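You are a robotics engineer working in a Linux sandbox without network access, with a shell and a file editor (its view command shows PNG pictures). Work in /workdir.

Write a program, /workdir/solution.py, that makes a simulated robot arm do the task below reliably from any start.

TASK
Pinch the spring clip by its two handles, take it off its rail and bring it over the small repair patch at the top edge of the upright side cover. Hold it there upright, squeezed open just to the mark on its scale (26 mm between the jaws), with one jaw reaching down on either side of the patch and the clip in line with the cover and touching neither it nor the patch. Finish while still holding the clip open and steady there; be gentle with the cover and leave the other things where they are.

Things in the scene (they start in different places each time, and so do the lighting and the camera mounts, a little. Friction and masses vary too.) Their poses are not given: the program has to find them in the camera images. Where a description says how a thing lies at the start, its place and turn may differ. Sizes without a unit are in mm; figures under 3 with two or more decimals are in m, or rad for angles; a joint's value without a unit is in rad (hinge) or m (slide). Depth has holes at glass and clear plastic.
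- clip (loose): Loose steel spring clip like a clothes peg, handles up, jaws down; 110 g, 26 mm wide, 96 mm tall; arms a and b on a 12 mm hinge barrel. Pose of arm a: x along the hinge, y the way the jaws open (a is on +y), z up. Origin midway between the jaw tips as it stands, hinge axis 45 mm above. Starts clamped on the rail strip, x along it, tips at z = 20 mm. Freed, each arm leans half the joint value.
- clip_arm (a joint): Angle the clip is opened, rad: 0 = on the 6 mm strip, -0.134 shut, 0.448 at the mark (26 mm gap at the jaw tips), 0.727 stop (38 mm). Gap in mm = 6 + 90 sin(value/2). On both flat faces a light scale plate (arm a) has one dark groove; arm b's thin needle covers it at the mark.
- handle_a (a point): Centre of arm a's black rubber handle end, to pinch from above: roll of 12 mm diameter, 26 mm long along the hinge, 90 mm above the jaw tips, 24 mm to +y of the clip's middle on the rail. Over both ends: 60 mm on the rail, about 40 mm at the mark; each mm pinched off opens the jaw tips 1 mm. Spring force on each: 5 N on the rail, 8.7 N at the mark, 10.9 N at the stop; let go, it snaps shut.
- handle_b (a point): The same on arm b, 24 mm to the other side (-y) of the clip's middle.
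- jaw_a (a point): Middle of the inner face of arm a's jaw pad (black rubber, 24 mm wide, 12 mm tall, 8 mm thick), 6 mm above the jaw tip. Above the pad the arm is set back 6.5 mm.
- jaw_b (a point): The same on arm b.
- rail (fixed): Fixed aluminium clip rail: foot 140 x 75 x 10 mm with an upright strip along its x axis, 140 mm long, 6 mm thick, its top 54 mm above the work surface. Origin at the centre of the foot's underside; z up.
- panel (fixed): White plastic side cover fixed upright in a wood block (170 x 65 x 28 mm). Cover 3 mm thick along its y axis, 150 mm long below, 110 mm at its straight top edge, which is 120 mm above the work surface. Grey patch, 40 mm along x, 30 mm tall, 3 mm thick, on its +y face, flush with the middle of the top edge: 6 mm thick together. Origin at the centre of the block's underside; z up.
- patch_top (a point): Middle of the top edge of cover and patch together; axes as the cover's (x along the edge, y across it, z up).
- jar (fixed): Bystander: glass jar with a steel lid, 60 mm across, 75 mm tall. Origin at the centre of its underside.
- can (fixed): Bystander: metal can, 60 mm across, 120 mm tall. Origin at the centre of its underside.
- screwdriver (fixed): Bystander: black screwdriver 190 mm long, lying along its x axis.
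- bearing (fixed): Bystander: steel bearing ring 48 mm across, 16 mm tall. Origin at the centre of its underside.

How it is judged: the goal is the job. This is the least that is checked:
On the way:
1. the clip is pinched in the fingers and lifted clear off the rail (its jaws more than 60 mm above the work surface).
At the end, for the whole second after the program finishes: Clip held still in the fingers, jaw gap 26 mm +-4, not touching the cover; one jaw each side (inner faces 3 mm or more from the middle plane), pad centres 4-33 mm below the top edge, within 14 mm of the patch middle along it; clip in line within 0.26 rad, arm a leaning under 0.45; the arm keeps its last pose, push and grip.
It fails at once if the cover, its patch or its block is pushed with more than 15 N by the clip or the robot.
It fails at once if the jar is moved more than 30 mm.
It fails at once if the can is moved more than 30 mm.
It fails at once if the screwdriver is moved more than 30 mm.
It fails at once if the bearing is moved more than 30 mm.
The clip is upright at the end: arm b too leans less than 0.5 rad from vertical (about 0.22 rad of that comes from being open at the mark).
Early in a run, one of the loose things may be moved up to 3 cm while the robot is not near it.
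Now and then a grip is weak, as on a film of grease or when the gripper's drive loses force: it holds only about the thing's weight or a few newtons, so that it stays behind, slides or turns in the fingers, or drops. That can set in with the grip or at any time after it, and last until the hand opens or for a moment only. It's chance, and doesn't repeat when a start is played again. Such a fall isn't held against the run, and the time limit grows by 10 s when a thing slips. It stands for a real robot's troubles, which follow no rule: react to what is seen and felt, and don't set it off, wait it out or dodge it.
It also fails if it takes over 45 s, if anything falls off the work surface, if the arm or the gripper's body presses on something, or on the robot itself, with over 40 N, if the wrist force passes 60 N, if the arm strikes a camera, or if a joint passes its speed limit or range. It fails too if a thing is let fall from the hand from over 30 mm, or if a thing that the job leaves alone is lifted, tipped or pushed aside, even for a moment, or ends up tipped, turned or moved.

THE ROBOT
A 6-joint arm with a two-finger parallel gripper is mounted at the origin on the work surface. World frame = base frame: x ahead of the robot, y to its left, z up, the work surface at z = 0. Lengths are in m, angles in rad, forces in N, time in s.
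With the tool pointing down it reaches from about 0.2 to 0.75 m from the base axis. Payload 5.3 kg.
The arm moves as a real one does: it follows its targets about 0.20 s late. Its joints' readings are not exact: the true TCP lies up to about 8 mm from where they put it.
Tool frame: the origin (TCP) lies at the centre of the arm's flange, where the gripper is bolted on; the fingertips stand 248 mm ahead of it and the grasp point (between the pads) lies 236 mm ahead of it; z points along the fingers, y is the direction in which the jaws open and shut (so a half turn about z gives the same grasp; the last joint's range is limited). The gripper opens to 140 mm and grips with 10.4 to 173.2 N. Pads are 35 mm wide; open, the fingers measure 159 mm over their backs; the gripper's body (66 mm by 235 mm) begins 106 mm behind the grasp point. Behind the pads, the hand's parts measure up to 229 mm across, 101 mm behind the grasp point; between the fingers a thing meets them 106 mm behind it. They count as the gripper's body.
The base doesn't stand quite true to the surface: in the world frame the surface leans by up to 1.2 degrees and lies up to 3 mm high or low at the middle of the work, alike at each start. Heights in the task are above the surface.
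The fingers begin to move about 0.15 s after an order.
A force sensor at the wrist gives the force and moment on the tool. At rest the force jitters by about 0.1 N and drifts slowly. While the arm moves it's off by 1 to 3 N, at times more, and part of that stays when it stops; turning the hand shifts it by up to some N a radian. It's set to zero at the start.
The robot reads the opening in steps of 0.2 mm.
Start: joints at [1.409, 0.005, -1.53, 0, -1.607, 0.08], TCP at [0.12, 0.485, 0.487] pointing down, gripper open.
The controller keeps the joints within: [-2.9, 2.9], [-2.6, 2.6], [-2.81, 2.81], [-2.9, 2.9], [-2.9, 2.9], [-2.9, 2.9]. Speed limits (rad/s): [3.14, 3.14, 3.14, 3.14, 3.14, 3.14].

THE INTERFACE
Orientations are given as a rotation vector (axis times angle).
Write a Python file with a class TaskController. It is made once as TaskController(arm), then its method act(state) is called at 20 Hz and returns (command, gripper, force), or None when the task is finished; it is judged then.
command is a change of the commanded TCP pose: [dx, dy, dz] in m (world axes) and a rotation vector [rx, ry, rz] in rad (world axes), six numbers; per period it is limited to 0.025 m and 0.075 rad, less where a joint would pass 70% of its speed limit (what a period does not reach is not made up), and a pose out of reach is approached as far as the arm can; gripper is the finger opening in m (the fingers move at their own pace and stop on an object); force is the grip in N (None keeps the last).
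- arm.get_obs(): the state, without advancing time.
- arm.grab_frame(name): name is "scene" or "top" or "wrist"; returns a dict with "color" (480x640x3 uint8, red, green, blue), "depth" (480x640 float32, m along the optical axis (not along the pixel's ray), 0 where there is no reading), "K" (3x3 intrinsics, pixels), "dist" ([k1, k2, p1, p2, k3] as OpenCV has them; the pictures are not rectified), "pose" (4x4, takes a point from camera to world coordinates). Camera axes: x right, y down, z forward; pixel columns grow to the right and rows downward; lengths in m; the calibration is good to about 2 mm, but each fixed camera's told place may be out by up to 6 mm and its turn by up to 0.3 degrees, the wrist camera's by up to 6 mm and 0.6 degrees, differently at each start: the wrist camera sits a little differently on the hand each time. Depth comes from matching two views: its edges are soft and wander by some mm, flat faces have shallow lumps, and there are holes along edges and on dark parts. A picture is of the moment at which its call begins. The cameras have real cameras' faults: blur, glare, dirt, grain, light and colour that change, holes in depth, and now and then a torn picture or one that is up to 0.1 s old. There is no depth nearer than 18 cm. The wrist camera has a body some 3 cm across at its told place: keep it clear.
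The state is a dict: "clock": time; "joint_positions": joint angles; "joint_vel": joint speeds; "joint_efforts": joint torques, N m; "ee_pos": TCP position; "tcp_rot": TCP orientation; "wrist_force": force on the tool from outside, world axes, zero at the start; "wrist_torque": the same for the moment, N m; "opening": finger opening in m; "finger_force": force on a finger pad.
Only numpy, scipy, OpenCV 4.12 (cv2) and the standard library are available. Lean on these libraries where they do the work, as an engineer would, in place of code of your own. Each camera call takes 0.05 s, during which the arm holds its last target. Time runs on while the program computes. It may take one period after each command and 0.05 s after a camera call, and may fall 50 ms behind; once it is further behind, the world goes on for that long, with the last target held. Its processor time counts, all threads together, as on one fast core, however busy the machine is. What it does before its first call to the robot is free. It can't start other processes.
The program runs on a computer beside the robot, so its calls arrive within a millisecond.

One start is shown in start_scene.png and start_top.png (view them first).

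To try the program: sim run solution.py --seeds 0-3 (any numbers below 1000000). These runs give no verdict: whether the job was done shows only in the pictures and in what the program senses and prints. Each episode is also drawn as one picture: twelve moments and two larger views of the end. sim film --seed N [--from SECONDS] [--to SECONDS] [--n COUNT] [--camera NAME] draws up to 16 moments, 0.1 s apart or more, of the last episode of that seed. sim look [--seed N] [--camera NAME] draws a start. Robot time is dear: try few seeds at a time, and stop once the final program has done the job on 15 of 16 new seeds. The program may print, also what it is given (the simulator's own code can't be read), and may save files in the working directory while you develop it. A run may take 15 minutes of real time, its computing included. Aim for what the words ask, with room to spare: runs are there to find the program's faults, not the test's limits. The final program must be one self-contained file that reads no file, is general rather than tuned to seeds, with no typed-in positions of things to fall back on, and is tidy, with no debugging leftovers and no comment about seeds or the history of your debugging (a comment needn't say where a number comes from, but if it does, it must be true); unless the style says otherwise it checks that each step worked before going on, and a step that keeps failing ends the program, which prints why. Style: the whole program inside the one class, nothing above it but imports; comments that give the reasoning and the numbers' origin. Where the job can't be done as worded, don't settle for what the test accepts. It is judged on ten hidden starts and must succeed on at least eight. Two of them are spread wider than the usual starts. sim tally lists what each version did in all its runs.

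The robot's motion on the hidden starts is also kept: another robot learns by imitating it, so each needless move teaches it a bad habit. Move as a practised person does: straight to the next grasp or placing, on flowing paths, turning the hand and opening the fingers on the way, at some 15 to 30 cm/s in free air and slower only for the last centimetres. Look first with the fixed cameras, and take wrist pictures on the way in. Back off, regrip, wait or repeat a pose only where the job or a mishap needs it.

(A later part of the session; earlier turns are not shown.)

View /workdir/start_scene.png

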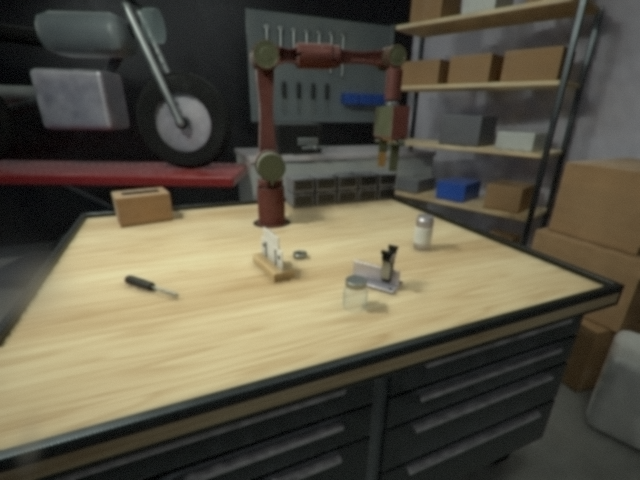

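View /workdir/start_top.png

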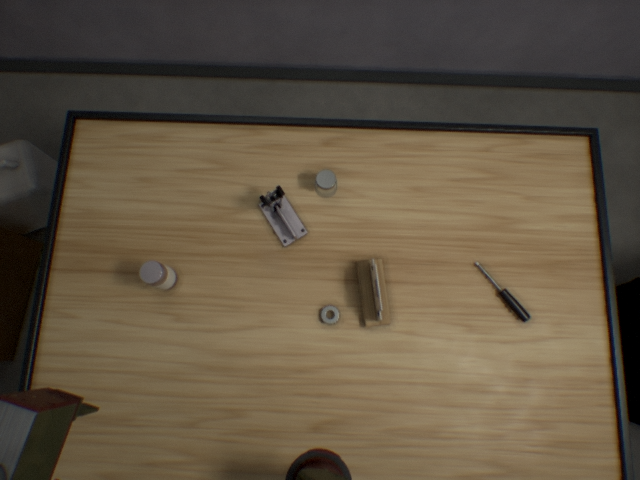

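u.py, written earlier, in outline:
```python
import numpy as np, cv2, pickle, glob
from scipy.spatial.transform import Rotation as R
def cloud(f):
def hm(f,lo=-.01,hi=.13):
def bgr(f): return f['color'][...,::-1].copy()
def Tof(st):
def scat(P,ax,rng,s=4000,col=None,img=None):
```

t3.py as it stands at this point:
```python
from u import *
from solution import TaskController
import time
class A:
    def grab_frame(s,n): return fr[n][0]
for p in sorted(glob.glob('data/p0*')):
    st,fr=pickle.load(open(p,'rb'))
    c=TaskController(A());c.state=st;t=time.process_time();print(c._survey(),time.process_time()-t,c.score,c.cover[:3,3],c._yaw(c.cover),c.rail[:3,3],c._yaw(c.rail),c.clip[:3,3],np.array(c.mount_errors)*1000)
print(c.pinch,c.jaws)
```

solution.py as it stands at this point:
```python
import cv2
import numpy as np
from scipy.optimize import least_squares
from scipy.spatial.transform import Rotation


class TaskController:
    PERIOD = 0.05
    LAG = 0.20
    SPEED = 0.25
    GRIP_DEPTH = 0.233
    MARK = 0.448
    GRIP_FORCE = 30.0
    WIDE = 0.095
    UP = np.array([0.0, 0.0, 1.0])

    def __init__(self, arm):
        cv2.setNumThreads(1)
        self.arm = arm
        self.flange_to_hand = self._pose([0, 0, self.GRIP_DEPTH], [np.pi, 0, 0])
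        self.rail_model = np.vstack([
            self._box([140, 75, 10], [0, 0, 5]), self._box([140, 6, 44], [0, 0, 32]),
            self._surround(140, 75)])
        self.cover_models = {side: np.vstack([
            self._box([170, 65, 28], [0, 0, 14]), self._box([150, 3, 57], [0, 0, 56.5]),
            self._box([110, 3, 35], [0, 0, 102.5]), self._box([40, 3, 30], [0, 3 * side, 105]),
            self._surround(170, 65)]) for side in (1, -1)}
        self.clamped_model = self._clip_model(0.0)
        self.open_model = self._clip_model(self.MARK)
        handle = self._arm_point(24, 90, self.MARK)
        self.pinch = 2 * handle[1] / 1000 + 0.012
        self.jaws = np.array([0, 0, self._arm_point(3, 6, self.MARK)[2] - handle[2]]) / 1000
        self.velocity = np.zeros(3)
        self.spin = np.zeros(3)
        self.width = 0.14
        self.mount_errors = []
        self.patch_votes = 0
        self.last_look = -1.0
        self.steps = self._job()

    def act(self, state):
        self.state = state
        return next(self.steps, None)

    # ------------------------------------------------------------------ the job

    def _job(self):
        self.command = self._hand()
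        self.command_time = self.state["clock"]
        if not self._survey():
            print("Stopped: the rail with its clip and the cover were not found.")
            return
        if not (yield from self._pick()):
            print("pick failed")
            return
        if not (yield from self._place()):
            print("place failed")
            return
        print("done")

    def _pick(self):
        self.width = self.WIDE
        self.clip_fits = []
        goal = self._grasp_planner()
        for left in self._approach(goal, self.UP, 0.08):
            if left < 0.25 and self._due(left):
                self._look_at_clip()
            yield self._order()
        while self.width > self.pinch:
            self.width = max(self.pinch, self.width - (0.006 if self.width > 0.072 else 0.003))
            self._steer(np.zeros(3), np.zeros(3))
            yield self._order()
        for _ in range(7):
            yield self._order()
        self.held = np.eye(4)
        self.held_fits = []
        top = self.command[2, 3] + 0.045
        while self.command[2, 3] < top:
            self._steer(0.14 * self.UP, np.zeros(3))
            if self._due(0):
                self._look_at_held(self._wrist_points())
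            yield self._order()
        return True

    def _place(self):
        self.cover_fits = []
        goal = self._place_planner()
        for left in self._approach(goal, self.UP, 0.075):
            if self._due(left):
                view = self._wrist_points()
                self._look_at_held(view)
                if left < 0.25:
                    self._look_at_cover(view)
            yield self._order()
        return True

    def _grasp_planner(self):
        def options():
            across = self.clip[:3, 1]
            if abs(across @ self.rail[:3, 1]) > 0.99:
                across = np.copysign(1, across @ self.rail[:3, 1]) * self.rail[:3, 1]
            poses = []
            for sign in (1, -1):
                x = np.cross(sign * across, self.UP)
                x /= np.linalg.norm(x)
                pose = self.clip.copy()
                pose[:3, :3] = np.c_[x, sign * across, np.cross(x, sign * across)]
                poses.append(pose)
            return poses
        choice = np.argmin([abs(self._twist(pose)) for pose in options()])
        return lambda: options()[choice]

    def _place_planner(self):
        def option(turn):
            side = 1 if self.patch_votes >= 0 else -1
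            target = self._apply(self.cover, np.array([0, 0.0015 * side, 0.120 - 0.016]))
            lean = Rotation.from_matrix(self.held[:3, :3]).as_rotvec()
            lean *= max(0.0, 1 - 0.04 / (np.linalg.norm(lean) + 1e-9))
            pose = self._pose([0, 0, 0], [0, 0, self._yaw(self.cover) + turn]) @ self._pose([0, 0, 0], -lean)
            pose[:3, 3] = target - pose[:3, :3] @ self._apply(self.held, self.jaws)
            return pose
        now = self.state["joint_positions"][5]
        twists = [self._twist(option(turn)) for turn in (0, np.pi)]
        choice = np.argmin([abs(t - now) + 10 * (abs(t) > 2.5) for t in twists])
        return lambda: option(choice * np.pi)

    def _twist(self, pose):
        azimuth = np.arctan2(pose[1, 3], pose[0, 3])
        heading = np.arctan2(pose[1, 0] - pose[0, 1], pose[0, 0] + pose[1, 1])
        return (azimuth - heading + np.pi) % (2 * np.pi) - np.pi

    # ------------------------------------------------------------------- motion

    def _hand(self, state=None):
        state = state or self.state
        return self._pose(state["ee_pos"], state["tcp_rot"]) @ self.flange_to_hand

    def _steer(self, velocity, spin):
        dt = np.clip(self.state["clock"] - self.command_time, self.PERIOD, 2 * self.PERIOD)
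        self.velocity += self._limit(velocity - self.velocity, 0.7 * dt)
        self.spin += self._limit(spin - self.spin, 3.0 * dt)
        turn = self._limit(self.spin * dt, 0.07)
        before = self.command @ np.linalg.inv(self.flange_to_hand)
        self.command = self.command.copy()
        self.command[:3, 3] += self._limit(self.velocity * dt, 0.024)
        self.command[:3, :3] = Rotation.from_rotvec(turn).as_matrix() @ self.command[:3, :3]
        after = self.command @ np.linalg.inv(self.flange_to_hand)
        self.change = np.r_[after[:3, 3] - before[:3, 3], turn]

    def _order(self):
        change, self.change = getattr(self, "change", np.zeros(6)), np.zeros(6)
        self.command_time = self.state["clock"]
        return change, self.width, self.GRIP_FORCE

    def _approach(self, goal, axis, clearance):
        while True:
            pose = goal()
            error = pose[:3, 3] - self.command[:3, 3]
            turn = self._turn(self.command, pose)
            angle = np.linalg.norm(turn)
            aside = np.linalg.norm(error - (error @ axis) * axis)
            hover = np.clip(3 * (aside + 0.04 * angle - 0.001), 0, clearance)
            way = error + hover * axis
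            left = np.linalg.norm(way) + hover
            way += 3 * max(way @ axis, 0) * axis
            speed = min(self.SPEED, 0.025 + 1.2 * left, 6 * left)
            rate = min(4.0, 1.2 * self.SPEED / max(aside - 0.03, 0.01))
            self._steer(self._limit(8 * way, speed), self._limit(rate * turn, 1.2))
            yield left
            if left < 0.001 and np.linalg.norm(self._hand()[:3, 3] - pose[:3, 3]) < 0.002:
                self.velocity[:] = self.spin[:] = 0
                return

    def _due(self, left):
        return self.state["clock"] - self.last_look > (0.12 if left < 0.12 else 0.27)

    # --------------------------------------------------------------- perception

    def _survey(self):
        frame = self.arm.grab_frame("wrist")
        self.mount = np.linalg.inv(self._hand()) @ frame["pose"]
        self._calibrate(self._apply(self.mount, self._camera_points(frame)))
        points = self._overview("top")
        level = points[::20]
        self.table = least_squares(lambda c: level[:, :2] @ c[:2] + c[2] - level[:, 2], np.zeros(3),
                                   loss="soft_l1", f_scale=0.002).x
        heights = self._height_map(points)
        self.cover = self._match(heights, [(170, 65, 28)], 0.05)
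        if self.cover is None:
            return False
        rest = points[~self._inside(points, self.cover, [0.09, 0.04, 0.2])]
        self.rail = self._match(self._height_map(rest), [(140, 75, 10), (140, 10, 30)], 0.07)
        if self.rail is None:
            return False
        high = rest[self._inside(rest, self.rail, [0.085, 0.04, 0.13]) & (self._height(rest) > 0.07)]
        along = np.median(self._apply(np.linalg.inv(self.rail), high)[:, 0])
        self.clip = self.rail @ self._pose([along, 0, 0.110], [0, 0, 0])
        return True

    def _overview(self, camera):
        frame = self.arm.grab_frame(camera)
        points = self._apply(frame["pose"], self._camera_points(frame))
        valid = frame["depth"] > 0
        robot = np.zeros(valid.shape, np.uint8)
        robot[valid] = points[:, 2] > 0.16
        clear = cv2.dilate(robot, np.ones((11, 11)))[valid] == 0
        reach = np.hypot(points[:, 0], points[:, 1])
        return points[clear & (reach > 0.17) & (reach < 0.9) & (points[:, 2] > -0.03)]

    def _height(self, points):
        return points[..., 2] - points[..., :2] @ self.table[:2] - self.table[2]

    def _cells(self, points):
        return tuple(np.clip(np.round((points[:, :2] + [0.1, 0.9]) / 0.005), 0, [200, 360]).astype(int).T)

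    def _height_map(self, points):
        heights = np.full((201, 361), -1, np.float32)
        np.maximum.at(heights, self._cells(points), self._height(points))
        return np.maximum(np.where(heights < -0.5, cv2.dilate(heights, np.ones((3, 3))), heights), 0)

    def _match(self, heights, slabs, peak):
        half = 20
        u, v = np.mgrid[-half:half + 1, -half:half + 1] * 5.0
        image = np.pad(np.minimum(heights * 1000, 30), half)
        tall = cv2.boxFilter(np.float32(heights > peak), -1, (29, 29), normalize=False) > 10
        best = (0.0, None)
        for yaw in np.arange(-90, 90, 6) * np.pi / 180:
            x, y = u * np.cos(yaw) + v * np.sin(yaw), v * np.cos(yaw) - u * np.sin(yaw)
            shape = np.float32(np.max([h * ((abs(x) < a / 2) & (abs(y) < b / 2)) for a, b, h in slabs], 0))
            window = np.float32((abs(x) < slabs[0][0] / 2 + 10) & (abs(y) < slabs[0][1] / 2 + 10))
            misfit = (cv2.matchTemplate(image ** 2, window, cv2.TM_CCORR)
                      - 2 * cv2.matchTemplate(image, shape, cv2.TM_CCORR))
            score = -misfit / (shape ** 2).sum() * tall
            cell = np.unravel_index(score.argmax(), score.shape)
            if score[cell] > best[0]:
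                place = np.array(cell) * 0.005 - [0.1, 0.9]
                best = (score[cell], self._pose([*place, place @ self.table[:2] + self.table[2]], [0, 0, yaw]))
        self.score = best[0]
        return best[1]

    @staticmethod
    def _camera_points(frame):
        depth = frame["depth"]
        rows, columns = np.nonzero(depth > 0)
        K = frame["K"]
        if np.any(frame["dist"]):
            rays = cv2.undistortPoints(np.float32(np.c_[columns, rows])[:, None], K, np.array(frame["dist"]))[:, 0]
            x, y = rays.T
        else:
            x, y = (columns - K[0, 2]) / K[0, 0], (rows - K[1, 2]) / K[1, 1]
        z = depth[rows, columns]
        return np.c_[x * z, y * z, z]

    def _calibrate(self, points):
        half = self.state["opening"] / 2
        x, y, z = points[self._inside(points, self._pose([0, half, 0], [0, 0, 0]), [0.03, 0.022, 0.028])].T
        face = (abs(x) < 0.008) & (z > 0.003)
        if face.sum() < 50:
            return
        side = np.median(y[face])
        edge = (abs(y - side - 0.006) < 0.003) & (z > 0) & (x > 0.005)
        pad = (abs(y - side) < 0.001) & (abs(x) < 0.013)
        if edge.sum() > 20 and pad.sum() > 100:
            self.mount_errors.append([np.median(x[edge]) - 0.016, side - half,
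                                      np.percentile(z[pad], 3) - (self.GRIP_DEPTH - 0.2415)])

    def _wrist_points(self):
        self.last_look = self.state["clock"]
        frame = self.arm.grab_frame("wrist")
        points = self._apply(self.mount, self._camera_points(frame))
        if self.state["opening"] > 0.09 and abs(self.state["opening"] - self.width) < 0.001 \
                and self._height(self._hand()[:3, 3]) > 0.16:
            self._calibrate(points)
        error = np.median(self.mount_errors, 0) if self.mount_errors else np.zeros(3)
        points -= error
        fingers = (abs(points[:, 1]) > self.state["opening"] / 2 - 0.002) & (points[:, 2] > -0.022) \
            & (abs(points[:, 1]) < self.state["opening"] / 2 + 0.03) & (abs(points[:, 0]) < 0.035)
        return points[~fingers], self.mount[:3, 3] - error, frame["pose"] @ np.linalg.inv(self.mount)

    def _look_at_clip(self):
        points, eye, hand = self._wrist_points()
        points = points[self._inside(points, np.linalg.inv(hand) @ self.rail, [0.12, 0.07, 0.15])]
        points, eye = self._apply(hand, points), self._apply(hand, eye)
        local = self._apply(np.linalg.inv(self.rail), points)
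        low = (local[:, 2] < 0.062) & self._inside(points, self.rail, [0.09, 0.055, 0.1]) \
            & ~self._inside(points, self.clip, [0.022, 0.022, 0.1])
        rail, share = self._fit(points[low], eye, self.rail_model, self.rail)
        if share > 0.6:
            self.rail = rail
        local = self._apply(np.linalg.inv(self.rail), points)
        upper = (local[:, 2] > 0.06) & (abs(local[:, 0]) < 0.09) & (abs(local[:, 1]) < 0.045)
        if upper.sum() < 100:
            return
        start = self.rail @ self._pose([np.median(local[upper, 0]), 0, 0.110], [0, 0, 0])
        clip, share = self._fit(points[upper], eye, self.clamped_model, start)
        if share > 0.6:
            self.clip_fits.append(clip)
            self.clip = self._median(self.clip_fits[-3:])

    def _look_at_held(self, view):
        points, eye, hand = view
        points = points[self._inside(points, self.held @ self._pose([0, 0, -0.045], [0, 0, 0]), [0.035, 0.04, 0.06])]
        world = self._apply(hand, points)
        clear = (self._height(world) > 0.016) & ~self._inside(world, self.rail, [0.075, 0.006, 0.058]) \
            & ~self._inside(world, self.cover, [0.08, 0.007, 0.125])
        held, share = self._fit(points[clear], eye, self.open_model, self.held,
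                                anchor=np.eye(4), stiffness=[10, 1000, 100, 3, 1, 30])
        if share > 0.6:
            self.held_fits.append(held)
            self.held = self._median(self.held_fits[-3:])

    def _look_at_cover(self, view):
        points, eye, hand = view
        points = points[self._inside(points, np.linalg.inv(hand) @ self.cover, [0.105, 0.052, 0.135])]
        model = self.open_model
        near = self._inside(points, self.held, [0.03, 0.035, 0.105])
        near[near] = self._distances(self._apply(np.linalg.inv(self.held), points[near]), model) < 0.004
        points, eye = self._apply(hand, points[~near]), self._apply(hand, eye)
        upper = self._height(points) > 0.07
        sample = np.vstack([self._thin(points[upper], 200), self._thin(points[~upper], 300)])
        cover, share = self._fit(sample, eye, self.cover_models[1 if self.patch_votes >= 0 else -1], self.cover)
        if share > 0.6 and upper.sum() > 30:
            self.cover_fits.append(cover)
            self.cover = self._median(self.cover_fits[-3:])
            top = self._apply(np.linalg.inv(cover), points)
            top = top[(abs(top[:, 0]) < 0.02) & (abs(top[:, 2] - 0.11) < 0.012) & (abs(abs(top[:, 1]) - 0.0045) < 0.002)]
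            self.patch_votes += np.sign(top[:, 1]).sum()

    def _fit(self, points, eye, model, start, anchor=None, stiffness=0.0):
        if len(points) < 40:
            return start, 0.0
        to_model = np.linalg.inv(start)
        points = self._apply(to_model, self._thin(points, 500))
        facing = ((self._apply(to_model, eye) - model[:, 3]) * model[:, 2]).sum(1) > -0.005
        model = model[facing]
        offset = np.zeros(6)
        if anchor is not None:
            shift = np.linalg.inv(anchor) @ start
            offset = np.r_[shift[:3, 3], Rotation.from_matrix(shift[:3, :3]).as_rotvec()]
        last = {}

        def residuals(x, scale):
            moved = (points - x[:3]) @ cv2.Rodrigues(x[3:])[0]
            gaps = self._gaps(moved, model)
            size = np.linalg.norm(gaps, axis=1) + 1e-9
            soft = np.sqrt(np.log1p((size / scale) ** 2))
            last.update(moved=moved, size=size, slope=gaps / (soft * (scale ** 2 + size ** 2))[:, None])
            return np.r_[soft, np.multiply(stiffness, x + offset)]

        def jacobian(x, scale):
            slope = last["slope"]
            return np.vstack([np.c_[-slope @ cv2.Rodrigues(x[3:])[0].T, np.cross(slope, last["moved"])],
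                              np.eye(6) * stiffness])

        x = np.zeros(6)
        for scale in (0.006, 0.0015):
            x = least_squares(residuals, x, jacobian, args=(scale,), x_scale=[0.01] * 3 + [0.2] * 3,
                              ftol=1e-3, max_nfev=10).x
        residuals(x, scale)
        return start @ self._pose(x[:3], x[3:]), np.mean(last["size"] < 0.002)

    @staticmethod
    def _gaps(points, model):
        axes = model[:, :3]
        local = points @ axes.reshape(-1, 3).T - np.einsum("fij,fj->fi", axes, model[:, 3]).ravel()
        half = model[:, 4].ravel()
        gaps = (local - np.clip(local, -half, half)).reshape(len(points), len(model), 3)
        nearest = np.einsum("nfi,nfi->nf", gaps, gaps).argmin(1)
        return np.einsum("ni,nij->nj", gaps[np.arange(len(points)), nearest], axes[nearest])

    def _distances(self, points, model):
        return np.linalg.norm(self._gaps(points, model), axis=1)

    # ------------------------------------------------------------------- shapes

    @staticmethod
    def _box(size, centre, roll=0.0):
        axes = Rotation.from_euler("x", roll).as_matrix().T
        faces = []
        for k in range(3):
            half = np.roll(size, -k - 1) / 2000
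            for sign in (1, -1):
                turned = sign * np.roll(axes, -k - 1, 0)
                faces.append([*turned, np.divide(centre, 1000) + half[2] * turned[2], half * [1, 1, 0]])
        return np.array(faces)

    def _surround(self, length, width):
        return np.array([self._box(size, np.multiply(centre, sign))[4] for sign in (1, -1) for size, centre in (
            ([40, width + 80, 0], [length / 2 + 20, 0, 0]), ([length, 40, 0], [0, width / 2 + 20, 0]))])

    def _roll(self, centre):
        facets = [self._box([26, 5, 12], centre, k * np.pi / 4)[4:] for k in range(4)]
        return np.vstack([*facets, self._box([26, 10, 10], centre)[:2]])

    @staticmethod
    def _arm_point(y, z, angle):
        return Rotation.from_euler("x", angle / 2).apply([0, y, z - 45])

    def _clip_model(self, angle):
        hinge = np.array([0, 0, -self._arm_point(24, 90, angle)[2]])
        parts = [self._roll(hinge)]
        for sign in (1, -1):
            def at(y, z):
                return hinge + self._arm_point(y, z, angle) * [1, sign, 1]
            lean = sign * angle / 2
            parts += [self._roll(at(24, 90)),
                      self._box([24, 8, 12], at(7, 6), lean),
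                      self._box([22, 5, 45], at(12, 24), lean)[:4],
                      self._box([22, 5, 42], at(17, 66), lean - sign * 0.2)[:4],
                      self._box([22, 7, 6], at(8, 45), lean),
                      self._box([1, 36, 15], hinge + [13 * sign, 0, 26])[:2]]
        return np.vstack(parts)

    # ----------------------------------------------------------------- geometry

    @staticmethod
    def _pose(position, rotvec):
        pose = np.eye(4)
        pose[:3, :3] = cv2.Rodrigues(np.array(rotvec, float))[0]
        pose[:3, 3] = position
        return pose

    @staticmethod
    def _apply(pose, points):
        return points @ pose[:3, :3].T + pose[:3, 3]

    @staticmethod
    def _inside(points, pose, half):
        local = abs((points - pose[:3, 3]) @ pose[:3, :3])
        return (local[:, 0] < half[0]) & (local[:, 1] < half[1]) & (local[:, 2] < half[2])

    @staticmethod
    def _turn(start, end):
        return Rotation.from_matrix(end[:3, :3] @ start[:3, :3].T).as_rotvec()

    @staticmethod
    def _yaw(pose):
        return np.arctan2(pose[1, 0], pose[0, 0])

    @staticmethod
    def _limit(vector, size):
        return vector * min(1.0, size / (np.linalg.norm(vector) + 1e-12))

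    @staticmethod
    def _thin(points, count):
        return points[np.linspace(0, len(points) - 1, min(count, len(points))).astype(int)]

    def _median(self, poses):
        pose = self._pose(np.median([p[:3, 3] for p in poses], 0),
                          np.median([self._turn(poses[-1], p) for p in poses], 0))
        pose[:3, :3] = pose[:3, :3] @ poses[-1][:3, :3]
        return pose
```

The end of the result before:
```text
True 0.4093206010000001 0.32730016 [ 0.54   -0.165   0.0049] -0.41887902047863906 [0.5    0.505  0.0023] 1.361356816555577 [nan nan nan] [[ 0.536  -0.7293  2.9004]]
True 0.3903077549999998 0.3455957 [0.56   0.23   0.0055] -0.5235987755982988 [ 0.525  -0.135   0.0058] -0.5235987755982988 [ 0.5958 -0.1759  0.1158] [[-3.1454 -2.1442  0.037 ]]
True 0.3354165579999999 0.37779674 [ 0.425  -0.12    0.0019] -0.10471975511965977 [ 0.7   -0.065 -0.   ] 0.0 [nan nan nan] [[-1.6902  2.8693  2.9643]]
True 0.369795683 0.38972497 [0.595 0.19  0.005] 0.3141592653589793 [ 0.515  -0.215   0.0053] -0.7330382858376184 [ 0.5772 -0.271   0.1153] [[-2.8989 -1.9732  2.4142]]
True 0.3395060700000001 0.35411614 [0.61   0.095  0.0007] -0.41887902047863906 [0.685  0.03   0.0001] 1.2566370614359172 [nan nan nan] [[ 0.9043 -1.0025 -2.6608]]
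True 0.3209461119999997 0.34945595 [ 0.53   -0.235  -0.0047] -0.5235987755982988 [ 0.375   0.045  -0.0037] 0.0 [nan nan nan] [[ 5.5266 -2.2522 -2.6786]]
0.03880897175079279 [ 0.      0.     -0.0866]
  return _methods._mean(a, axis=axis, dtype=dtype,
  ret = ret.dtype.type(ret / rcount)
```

```bash
cd /workdir; cat > t4.py <<'E'
from u import *
from solution import TaskController
class A:
    def grab_frame(s,n): return fr[n][0]
ims=[]
for p in sorted(glob.glob('data/p0*'))[:4]:
    st,fr=pickle.load(open(p,'rb'))
    c=TaskController(A());c.state=st;c._survey();h=c._height_map(c._overview('top'))[70:190,80:280]
    ims.append(cv2.resize(cv2.applyColorMap(np.uint8(np.clip(h/.06,0,1)*255),cv2.COLORMAP_TURBO),None,fx=4,fy=4,interpolation=0))
cv2.imwrite('a.png',np.vstack([np.hstack(ims[:2]),np.hstack(ims[2:])]))
E
python3 t4.py 2>/dev/null
```

View /workdir/a.png

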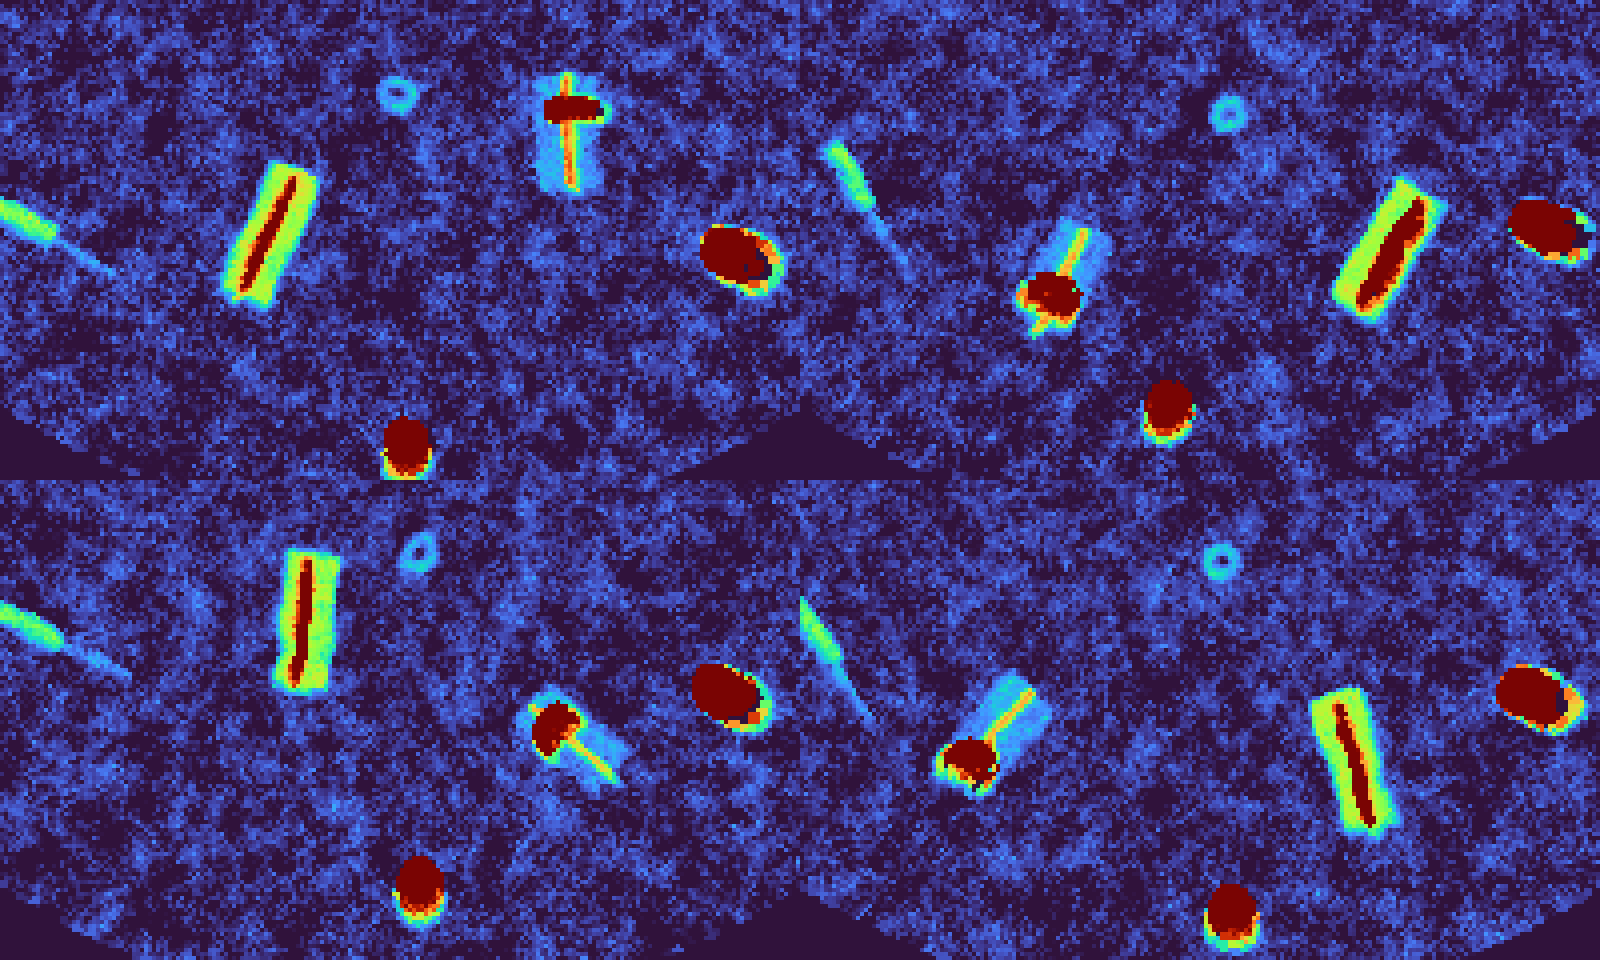

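```bash
cd /workdir; python3 - <<'E'
import re
s=open('solution.py').read()
a=s.index('    def _match(');b=s.index('    @staticmethod\n    def _camera_points')
s=s[:a]+'''    def _match(self, heights, bands):
        u, v = np.mgrid[-22:23, -22:23] * 5.0
        layers = [np.float32((heights >= low / 1000) & (heights < high / 1000)) for _, _, low, high in bands]
        best, pose = 0.25, None
        for yaw in np.radians(np.arange(-90, 90, 6)):
            x, y = abs(u * np.cos(yaw) + v * np.sin(yaw)), abs(v * np.cos(yaw) - u * np.sin(yaw))
            score = 1.0
            for layer, (outer, inner, _, _) in zip(layers, bands):
                area = (x < outer[0] / 2) & (y < outer[1] / 2) & ~((x < inner[0] / 2) & (y < inner[1] / 2))
                score = score * cv2.filter2D(layer, -1, np.float32(area / area.sum()))
            cell = np.unravel_index(score.argmax(), score.shape)
            if score[cell] > best:
                place = np.array(cell) * 0.005 - [0.1, 0.9]
                best, pose = score[cell], self._pose([*place, -self._height(np.r_[place, 0])], [0, 0, yaw])
        self.score = best
        return pose

'''+s[b:]
s=s.replace("self._match(heights, [(170, 65, 28)], 0.05)","""self._match(heights, [((170, 65), (0, 0), 20, 160), ((120, 10), (0, 0), 40, 160),
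                                           ((200, 95), (180, 75), 0, 15)])""")
s=s.replace("self._match(self._height_map(rest), [(140, 75, 10), (140, 10, 30)], 0.07)","""self._match(self._height_map(rest), [((140, 75), (0, 0), 6, 160), ((140, 10), (0, 0), 20, 160),
                                                         ((140, 75), (140, 20), 0, 45), ((170, 105), (150, 85), 0, 7)])""")
open('solution.py','w').write(s)
E
cat >> t3.py <<'E'
for p in sorted(glob.glob('data/p0*')):
    st,fr=pickle.load(open(p,'rb'))
    c=TaskController(A());c.state=st;c._survey();P=c._overview('top')
    for T in (c.cover,c.rail): P=P[~c._inside(P,T,[.09,.045,.2])]
    r=c._match(c._height_map(P),[((140, 75), (0, 0), 6, 160), ((140, 10), (0, 0), 20, 160),((140, 75), (140, 20), 0, 45), ((170, 105), (150, 85), 0, 7)]);print('runner-up',c.score,None if r is None else r[:3,3])
E
OMP_NUM_THREADS=1 python3 t3.py; cat solution.py devtail.py > dev.py
```

```text
True 1.2961916480000002 0.65295285 [ 0.54   -0.165   0.0049] -0.4188790204786391 [0.415  0.205  0.0042] 0.10471975511965978 [0.3825 0.2016 0.1142] [[ 0.536  -0.7293  2.9004]]
True 1.1150557460000001 0.6297222 [0.565  0.23   0.0055] -0.5235987755982988 [ 0.595  -0.175   0.0056] -0.4188790204786391 [ 0.6044 -0.1792  0.1156] [[-3.1454 -2.1442  0.037 ]]
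True 1.0673783339999998 0.6647532 [ 0.425  -0.12    0.0019] -0.10471975511965978 [0.575  0.215  0.0021] 0.8377580409572782 [0.5464 0.1832 0.1121] [[-1.6902  2.8693  2.9643]]
True 1.0331628790000007 0.6164981 [0.6    0.19   0.0049] 0.3141592653589793 [ 0.565  -0.26    0.0049] -0.7330382858376184 [ 0.5871 -0.2799  0.1149] [[-2.8989 -1.9732  2.4142]]
True 1.1093351719999998 0.6210153 [0.615  0.095  0.0006] -0.4188790204786391 [ 0.585  -0.255   0.0014] -0.5235987755982988 [ 0.5831 -0.2539  0.1114] [[ 0.9043 -1.0025 -2.6608]]
True 0.9980768739999997 0.64764196 [ 0.535  -0.24   -0.0047] -0.5235987755982988 [ 0.41    0.135  -0.0039] 0.0 [0.4452 0.135  0.1061] [[ 5.5266 -2.2522 -2.6786]]
0.03880897175079279 [ 0.      0.     -0.0866]
runner-up 0.37035844 [0.265 0.735 0.003]
runner-up 0.34840605 [0.275  0.74   0.0062]
runner-up 0.3578848 [0.445  0.74   0.0053]
runner-up 0.3953704 [0.32   0.74   0.0073]
runner-up 0.3363341 [0.585  0.385  0.0005]
runner-up 0.34779721 [ 0.525   0.485  -0.0048]
```

```bash
cd /workdir; python3 - <<'E'
s=open('solution.py').read()
a=s.index('    def _match(');b=s.index('    @staticmethod\n    def _camera_points')
s=s[:a]+'''    def _match(self, heights, bands):
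        cells = np.argwhere(heights > 0.028)
        if not len(cells):
            return None
        windows = np.lib.stride_tricks.sliding_window_view(np.pad(heights * 1000, 22), (45, 45))
        windows = windows[tuple(cells.T)].reshape(len(cells), -1)
        u, v = np.mgrid[-22:23, -22:23].reshape(2, -1, 1) * 5.0
        yaws = np.radians(np.arange(-90, 90, 3))
        x, y = abs(u * np.cos(yaws) + v * np.sin(yaws)), abs(v * np.cos(yaws) - u * np.sin(yaws))
        score = 1.0
        for outer, inner, low, high in bands:
            area = (x < outer[0] / 2) & (y < outer[1] / 2) & ~((x < inner[0] / 2) & (y < inner[1] / 2))
            score = score * (np.float32((windows >= low) & (windows < high)) @ np.float32(area / area.sum(0)))
        cell, yaw = np.unravel_index(score.argmax(), score.shape)
        place = cells[cell] * 0.005 - [0.1, 0.9]
        self.score = score.max()
        if score.max() < 0.15:
            return None
        return self._pose([*place, -self._height(np.r_[place, 0])], [0, 0, yaws[yaw]])

'''+s[b:]
s=s.replace("(140, 20), 0, 45)","(140, 20), 5, 25)")
open('solution.py','w').write(s)
E
sed -i 's/(140, 20), 0, 45)/(140, 20), 5, 25)/' t3.py
OMP_NUM_THREADS=1 python3 t3.py; cat solution.py devtail.py > dev.py
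cat > an.py <<'E'
from u import *
import sys
def load(k): return pickle.load(open(glob.glob('data/r_%s*'%k)[0],'rb'))
if __name__=='__main__':
    d=load(sys.argv[1])
    if 'f' in sys.argv[2]:
        for n in ('rail','clip','loose','held','cover'):
            for t,name,k,T,sh,dt in d['fits']:
                if name==n: print('%5.2f %5s %4d'%(t,name,k),np.round(T[:3,3]*1000,1),np.round(R.from_matrix(T[:3,:3]).as_rotvec(),3),'%.2f %dms'%(sh,dt*1000))
        print(np.round(np.array(d['mount_errors'])*1000,1).tolist(), d['attr'].get('patch_votes'))
    if 't' in sys.argv[2]:
        lo,hi=map(float,sys.argv[3:5])
        for st,c,w,dt in d['tr']:
            if lo<=st['clock']<=hi: print('%5.2f'%st['clock'],np.round(c[:3,3]*1000,1),np.round((Tof(st)@[0,0,.233,1])[:3]*1000,1),'w %.1f %.1f ff %.1f'%(w*1000,st['opening']*1000,st['finger_force']),np.round(st['wrist_force'],1),np.round(st['wrist_torque'],2),'%dms'%(dt*1000))
E
sim run dev.py --seeds 0
```

```text
True 0.287463499 0.6168765 [ 0.54   -0.165   0.0049] -0.4188790204786391 [0.415  0.205  0.0042] 0.05235987755982989 [0.3825 0.2033 0.1142] [[ 0.536  -0.7293  2.9004]]
True 0.24161089700000005 0.54509556 [0.565  0.23   0.0055] -0.5235987755982988 [ 0.595  -0.175   0.0056] -0.47123889803846886 [ 0.6045 -0.1798  0.1156] [[-3.1454 -2.1442  0.037 ]]
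True 0.17966738999999987 0.57469213 [ 0.425  -0.12    0.0019] -0.10471975511965978 [0.57   0.21   0.0021] 0.8377580409572782 [0.5461 0.1835 0.1121] [[-1.6902  2.8693  2.9643]]
True 0.214014025 0.55752695 [0.6    0.19   0.0049] 0.2617993877991494 [ 0.56  -0.255  0.005] -0.7330382858376184 [ 0.5873 -0.2796  0.115 ] [[-2.8989 -1.9732  2.4142]]
True 0.17612871800000018 0.5510344 [0.615  0.095  0.0006] -0.4188790204786391 [ 0.585  -0.255   0.0014] -0.47123889803846886 [ 0.5826 -0.2538  0.1114] [[ 0.9043 -1.0025 -2.6608]]
True 0.173270936 0.5870097 [ 0.535  -0.24   -0.0047] -0.5235987755982988 [ 0.41    0.135  -0.0039] -0.05235987755982989 [0.4453 0.1331 0.1061] [[ 5.5266 -2.2522 -2.6786]]
0.03880897175079279 [ 0.      0.     -0.0866]
runner-up 0.14145163 None
runner-up 0.08603803 None
runner-up 0.10457403 None
runner-up 0.12213718 None
runner-up 0.11144933 None
runner-up 0.13310046 None
seed 0: stopped at 10.87 s: the program stopped with an error, or used up its computing time (10.87 s, 0.07 s of it while the program computed)
  peaks (forces smoothed over 0.04 s; joint_speed as a share of its limit): {'wrist_N': 13.91, 'joint_speed': 0.22}
  printed:
    Traceback (most recent call last):
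      File "/workdir/dev.py", line 480, in act
        pickle.dump(dict(frames=s.frames,tr=s.tr,fits=s.fits,attr={k:v for k,v in vars(s).items() if isinstance(v,(np.ndarray,float,int))},mount_errors=s.mount_errors),open(name,'wb'))
        ~~~~~~~~~~~^^^^^^^^^^^^^^^^^^^^^^^^^^^^^^^^^^^^^^^^^^^^^^^^^^^^^^^^^^^^^^^^^^^^^^^^^^^^^^^^^^^^^^^^^^^^^^^^^^^^^^^^^^^^^^^^^^^^^^^^^^^^^^^^^^^^^^^^^^^^^^^^^^^^^^^^^^^^^^^^^^^^^
    OSError: [Errno 27] File too large
    done
    LOG /workdir/data/r_11_9222.pkl
seed 0 drawn, picture: /workdir/pics/film_12_0.png
1 run
```

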